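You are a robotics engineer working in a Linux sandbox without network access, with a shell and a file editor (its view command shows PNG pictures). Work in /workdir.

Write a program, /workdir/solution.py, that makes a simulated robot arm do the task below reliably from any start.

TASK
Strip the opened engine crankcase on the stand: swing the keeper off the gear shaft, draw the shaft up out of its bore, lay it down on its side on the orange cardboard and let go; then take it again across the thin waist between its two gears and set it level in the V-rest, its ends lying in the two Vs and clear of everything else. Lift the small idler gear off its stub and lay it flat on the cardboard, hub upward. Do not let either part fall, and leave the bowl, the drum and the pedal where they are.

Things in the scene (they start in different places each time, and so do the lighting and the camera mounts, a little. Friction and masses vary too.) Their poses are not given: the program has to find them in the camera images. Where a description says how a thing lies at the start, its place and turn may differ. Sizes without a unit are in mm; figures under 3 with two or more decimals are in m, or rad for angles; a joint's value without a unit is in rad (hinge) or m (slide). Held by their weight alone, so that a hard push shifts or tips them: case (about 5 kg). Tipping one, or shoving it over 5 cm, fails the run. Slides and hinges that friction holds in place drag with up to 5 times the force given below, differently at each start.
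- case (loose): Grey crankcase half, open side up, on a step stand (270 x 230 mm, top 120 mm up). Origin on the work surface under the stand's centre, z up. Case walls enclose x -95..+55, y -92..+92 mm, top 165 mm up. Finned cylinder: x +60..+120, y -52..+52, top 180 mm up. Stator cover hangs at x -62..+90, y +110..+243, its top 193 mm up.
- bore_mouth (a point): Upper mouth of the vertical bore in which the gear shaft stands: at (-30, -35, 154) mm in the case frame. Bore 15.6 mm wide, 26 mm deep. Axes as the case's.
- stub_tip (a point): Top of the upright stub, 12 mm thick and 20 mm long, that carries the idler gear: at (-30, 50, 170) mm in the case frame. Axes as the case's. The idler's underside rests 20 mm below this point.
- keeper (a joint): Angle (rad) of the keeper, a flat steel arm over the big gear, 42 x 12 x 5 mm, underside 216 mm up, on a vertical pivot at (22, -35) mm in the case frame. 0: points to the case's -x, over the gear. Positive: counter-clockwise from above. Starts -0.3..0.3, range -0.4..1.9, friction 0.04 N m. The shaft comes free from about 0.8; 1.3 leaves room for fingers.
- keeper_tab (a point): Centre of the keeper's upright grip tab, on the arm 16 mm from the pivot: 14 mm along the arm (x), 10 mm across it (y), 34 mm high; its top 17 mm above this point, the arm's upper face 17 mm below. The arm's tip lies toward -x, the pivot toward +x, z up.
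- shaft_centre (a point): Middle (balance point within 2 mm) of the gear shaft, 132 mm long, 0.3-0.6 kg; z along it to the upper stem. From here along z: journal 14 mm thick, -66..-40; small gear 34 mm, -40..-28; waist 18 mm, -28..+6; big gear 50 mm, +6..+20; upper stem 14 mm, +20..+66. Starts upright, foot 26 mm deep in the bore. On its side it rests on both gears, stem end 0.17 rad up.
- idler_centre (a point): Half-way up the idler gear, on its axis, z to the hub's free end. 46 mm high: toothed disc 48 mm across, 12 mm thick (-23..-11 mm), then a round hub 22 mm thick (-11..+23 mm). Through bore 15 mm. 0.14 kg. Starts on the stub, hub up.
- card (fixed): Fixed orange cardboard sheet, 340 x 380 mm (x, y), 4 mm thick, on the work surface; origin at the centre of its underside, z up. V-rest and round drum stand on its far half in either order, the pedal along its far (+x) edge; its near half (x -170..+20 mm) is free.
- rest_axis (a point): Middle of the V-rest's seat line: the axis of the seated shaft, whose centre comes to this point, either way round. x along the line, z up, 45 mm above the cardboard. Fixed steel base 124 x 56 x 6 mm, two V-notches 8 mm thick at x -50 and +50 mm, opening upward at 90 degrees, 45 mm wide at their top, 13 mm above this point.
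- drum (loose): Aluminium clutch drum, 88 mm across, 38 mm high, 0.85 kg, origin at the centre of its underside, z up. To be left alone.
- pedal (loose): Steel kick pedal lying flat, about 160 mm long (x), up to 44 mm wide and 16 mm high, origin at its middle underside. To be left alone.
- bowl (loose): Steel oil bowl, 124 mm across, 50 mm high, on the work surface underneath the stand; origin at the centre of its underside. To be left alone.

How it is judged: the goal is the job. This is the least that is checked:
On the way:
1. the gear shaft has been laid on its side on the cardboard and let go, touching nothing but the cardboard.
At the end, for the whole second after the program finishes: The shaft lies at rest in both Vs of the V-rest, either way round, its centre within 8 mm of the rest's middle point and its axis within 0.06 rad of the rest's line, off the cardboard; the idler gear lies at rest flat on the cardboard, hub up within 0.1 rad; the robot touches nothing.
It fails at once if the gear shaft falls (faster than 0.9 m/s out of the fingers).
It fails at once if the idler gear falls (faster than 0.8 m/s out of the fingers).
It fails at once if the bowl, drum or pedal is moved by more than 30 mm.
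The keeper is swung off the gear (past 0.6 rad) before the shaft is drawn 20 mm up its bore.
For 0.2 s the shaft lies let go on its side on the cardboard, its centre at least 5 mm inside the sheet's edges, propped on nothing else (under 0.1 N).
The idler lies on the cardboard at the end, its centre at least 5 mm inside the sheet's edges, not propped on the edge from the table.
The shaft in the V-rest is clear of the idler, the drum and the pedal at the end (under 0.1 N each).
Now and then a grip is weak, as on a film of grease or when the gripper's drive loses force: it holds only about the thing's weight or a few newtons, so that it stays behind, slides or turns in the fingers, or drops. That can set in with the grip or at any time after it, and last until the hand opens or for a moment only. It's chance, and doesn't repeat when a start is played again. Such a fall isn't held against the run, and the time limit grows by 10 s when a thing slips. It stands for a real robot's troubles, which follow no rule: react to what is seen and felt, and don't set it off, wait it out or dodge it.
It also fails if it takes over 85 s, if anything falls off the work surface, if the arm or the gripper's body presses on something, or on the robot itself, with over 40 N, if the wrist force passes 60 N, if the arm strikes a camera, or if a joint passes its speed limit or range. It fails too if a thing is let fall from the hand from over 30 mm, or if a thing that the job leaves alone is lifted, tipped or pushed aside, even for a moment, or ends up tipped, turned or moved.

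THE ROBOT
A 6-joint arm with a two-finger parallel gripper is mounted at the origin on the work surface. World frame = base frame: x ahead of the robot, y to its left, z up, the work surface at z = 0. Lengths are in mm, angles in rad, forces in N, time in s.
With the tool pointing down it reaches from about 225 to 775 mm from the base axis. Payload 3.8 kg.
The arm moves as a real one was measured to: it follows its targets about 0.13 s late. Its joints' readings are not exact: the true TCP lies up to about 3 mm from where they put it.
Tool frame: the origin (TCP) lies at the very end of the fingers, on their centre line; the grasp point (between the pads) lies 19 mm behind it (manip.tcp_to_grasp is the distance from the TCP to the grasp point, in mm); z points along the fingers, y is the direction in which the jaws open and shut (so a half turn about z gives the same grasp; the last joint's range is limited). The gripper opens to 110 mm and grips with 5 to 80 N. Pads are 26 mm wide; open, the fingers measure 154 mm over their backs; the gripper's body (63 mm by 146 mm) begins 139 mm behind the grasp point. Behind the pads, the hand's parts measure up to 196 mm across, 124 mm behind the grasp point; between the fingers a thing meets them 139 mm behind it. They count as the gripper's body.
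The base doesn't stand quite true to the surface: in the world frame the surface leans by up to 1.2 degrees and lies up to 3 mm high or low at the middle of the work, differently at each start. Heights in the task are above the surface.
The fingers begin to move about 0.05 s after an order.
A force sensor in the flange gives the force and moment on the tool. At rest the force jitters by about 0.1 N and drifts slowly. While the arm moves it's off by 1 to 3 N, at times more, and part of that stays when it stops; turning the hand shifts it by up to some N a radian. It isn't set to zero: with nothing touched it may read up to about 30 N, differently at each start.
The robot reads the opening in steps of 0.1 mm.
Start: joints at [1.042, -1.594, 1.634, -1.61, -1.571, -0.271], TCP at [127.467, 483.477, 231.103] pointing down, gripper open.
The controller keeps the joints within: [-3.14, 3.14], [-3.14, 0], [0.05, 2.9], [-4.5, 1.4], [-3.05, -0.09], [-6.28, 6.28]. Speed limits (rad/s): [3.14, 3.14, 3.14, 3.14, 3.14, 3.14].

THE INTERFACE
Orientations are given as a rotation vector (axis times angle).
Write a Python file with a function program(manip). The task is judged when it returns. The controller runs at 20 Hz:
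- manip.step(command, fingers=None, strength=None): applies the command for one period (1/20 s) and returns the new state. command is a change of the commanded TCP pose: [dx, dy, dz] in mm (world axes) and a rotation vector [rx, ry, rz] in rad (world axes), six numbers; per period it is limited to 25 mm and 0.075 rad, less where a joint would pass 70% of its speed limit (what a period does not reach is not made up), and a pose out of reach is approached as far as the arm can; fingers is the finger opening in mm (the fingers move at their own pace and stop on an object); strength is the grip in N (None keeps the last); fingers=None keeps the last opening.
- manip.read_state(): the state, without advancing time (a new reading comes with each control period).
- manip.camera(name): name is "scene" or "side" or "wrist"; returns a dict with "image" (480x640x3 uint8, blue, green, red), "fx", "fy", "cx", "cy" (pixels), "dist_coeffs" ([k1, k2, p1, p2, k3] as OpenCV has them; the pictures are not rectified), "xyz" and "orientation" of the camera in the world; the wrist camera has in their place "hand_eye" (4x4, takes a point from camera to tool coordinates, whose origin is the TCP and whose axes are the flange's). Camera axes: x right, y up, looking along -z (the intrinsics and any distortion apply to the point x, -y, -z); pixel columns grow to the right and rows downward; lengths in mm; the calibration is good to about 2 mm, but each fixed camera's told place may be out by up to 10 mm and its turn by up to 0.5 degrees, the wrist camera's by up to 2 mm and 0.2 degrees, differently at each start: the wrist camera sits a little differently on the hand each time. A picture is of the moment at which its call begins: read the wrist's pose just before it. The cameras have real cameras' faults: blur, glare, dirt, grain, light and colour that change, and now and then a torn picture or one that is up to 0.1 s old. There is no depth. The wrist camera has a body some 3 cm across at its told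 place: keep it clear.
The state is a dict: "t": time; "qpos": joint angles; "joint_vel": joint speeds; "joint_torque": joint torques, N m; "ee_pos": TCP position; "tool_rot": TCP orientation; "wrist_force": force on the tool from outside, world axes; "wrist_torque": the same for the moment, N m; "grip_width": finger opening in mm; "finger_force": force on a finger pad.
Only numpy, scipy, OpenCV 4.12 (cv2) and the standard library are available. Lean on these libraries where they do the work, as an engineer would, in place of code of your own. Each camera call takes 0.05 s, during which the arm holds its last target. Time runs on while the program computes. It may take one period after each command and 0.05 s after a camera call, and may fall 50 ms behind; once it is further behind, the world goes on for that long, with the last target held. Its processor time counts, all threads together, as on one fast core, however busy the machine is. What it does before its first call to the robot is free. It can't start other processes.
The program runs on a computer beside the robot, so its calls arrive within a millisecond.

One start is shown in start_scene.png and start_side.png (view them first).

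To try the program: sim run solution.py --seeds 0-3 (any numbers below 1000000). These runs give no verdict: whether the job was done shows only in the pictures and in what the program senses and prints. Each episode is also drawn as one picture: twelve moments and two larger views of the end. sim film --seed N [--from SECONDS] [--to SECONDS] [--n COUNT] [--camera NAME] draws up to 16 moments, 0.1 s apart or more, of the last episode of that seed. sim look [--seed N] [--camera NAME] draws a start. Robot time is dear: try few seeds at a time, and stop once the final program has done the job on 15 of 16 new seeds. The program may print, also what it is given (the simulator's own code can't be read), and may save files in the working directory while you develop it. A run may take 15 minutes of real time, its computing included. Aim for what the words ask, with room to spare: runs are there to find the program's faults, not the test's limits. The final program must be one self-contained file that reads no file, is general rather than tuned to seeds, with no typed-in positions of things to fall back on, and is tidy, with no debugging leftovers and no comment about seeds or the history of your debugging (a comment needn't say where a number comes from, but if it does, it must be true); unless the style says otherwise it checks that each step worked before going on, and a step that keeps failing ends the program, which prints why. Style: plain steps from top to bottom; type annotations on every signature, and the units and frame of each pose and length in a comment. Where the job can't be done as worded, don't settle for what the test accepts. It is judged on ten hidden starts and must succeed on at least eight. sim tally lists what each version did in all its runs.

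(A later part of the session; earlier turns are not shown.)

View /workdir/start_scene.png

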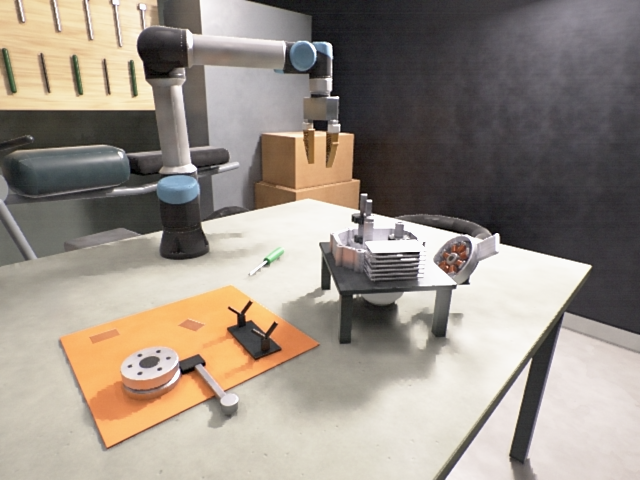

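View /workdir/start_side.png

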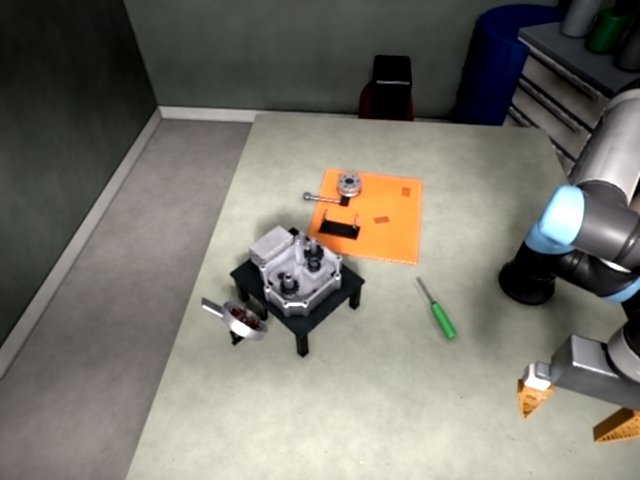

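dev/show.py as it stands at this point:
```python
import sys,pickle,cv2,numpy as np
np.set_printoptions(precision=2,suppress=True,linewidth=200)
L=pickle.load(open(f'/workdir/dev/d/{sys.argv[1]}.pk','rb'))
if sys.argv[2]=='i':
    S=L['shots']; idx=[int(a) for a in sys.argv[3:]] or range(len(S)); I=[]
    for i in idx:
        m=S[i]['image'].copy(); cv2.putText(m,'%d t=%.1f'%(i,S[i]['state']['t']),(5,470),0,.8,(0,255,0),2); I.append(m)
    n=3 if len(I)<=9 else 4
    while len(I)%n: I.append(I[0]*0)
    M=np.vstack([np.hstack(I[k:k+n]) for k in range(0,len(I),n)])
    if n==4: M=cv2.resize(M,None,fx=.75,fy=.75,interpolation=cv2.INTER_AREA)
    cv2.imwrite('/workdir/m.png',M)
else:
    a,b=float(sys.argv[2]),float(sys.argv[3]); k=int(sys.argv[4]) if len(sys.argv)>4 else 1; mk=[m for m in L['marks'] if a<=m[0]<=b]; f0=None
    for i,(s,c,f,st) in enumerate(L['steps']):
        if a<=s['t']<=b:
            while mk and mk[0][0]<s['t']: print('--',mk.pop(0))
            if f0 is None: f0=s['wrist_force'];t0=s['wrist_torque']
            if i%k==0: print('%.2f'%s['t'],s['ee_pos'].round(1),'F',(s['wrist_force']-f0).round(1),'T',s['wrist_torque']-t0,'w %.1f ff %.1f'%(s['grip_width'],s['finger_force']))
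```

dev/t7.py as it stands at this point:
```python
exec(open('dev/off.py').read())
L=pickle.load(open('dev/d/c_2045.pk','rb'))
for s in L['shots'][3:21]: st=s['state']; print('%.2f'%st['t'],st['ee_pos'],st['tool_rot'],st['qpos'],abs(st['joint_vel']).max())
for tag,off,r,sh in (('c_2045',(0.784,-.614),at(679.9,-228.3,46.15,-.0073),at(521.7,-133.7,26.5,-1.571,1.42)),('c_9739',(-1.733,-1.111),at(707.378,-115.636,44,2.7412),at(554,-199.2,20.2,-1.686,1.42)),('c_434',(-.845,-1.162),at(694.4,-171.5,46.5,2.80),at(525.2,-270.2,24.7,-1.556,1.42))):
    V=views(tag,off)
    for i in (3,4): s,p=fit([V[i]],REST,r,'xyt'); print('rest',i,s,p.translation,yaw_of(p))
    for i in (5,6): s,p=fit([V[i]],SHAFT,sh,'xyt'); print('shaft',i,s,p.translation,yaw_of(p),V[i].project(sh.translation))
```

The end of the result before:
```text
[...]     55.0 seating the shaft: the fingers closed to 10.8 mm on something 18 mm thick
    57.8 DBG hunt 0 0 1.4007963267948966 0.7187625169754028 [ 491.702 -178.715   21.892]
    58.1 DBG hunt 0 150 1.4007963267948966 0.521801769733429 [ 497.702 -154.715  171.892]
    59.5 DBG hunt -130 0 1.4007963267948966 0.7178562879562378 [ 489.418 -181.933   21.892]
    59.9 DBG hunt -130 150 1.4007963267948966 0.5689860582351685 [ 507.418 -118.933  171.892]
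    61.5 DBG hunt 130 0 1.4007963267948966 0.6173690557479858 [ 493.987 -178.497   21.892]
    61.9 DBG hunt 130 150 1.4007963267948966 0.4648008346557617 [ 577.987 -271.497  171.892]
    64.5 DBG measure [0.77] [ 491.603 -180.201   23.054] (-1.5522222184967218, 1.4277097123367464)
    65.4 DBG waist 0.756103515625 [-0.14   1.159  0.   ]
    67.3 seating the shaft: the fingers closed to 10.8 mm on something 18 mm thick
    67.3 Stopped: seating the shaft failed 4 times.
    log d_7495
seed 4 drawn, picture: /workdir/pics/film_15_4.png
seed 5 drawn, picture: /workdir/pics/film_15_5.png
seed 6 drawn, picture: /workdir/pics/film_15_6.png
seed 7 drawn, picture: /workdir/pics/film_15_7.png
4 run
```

```bash
cd /workdir; ls -la dev/d; python3 - <<'E'
exec(open('dev/off.py').read())
V=views('d_1701'); print([round(v.t,1) for v in V])
sel=[v for v in V if 13<v.t<14 or 30<v.t<53.5]
I=[cv2.resize(v.image[90:390,170:520],None,fx=1.4,fy=1.4) for v in sel][:8]
cv2.imwrite('m.png',np.vstack([np.hstack(I[:4]),np.hstack(I[4:])]))
E
python3 dev/show.py d_1701 29 30.2; python3 dev/show.py d_1701 65.8 66.6; sim film --seed 4 --from 31.5 --to 32.2 --n 4 --camera wrist
```

View /workdir/m.png

```text
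total 329580
drwxr-xr-x 2 agent agent     4096 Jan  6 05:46 .
drwxr-xr-x 3 agent agent     4096 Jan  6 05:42 ..
-rw-r--r-- 1 agent agent  4612389 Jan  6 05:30 a0.pk
-rw-r--r-- 1 agent agent  4612389 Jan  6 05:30 a1.pk
-rw-r--r-- 1 agent agent  4612389 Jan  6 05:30 a2.pk
-rw-r--r-- 1 agent agent  4612389 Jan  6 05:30 a3.pk
-rw-r--r-- 1 agent agent 18805813 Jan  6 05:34 b_434.pk
-rw-r--r-- 1 agent agent 28164824 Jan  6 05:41 c_2045.pk
-rw-r--r-- 1 agent agent 28183564 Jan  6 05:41 c_434.pk
-rw-r--r-- 1 agent agent 28153747 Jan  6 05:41 c_6358.pk
-rw-r--r-- 1 agent agent 28182394 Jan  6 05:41 c_9739.pk
-rw-r--r-- 1 agent agent 53293956 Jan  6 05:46 d_1701.pk
-rw-r--r-- 1 agent agent 67108864 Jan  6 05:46 d_3121.pk
-rw-r--r-- 1 agent agent 67108864 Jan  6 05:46 d_7495.pk
[0.3, 3.4, 5.8, 12.5, 13.6, 22.2, 23.2, 24.7, 25.7, 27.1, 34.8, 38.9, 39.9, 44.1, 45.1, 51.2, 52.2, 61.2, 62.2]
29.02 [ 541.2 -248.6   10.8] F [0. 0. 0.] T [0. 0. 0.] w 34.0 ff 0.0
29.07 [ 541.1 -248.6   10.7] F [-9.8 -1.6 -3.4] T [-0.48  1.03 -0.26] w 15.1 ff 22.7
29.12 [ 541.3 -248.6   10.7] F [-0.2 -0.2 -0.1] T [ 0.07  0.05 -0.02] w 14.0 ff 70.0
29.18 [ 541.2 -248.6   10.7] F [ 0.1 -0.4  0. ] T [ 0.06  0.02 -0.01] w 14.0 ff 70.0
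29.23 [ 541.2 -248.6   10.8] F [ 0.5 -0.7 -0.7] T [ 0.02 -0.11  0.04] w 14.0 ff 70.0
29.27 [ 541.1 -248.5   11.1] F [ 0.  -1.  -5.8] T [ 0.21 -0.09  0.03] w 14.0 ff 70.0
29.32 [ 540.7 -248.2   12.8] F [ 0.3  0.3 -8.3] T [ 0.47  0.   -0.03] w 14.0 ff 70.0
29.38 [ 540.5 -248.1   16.9] F [ 0.1  0.  -7.9] T [ 0.43 -0.02 -0.01] w 14.0 ff 70.0
29.43 [ 540.5 -248.1   23.4] F [ 0.9  0.5 -6.6] T [ 0.43 -0.05 -0.03] w 14.0 ff 70.0
29.48 [ 540.7 -248.2   32. ] F [ 0.3 -0.3 -6.2] T [ 0.39 -0.01 -0.02] w 14.0 ff 70.0
29.52 [ 540.8 -248.3   42. ] F [ 0.5  0.4 -5.6] T [ 0.36 -0.06 -0.03] w 14.0 ff 70.0
29.57 [ 541.  -248.4   52.7] F [ 1.4  0.8 -5.7] T [ 0.36 -0.03 -0.02] w 14.0 ff 70.0
29.62 [ 541.1 -248.5   63.3] F [ 1.  -0.5 -6. ] T [ 0.32 -0.03 -0.  ] w 14.0 ff 70.0
29.68 [ 541.2 -248.5   73.1] F [ 0.3  0.  -5.2] T [ 0.3  -0.03  0.  ] w 14.0 ff 70.0
29.73 [ 541.3 -248.6   81.5] F [-0.4  0.1 -4.8] T [ 0.28 -0.01  0.  ] w 14.0 ff 70.0
29.77 [ 541.4 -248.6   87.5] F [-0.7 -0.7 -3.7] T [ 0.28  0.03 -0.03] w 14.0 ff 70.0
29.82 [ 541.5 -248.4   91. ] F [-0.4 -0.5 -4.3] T [ 0.22  0.08 -0.02] w 14.0 ff 70.0
29.88 [ 542.  -247.9   92.6] F [-0.5 -0.1 -5. ] T [ 0.23  0.14 -0.02] w 14.0 ff 70.0
29.93 [ 543.4 -246.8   93.3] F [-1.5  0.1 -5.4] T [ 0.23  0.2  -0.03] w 14.0 ff 70.0
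29.98 [ 545.6 -245.1   93.6] F [-0.1 -0.1 -4.8] T [ 0.26  0.17 -0.03] w 14.0 ff 70.0
30.02 [ 548.8 -242.7   93.7] F [-0.5 -0.6 -5.5] T [ 0.23  0.14 -0.02] w 14.0 ff 70.0
30.07 [ 552.9 -239.8   93.8] F [-1.  -0.5 -6.9] T [0.19 0.1  0.01] w 14.0 ff 70.0
30.12 [ 557.8 -236.3   93.8] F [-0.4 -1.  -5.8] T [0.19 0.08 0.03] w 14.0 ff 70.0
30.18 [ 563.5 -232.3   93.8] F [-0.6 -0.2 -7.3] T [0.2  0.01 0.03] w 14.0 ff 70.0
65.80 [ 541.5 -213.7    8.4] F [0. 0. 0.] T [0. 0. 0.] w 70.0 ff 22.7
65.85 [ 541.6 -213.7    8.3] F [-0.6  0.3  1.3] T [0.31 0.06 0.15] w 70.0 ff 23.3
65.90 [ 541.8 -213.6    8.4] F [ 5.8  4.1 -2.3] T [ 0.24 -1.44 -1.03] w 61.0 ff 21.3
65.95 [ 542.1 -213.5    8.4] F [18.8  0.1 -7.5] T [-1.5  -3.92 -3.63] w 44.2 ff 30.6
66.00 [ 542.5 -213.7    8.4] F [ 9.5  3.6 -6.4] T [-0.84 -2.38 -1.93] w 42.4 ff 68.7
66.05 [ 542.5 -213.7    8.4] F [ 9.   3.3 -5.7] T [-0.74 -2.34 -1.88] w 42.4 ff 68.9
66.10 [ 542.5 -213.6    8.4] F [ 9.2  3.1 -6.5] T [-0.91 -2.36 -1.92] w 42.4 ff 68.7
66.15 [ 542.4 -213.6    8.8] F [ 11.8   3.2 -15. ] T [-2.61 -2.3  -2.49] w 42.4 ff 65.3
66.20 [ 542.1 -213.6   10.3] F [ 17.    2.5 -35.5] T [-7.01 -1.85 -3.63] w 42.2 ff 56.8
66.25 [ 541.3 -213.6   13.2] F [ 13.    1.2 -45.9] T [-9.75 -0.09 -2.98] w 42.2 ff 50.4
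66.30 [ 541.2 -213.9   14.7] F [ 14.5   1.5 -44.3] T [-9.7 -0.2 -3.1] w 42.2 ff 50.0
66.35 [ 541.2 -213.9   12.8] F [ 14.5   2.  -45.2] T [-9.71 -0.19 -3.1 ] w 42.2 ff 50.6
66.40 [ 541.3 -213.7   10.2] F [ 12.9  -1.1 -30.7] T [-6.84 -1.03 -2.89] w 42.2 ff 58.9
66.45 [ 541.6 -213.8    8.9] F [  6.5  -1.4 -12.5] T [-3.39 -0.87 -1.56] w 42.4 ff 66.6
picture: /workdir/pics/part_0_4.png
```

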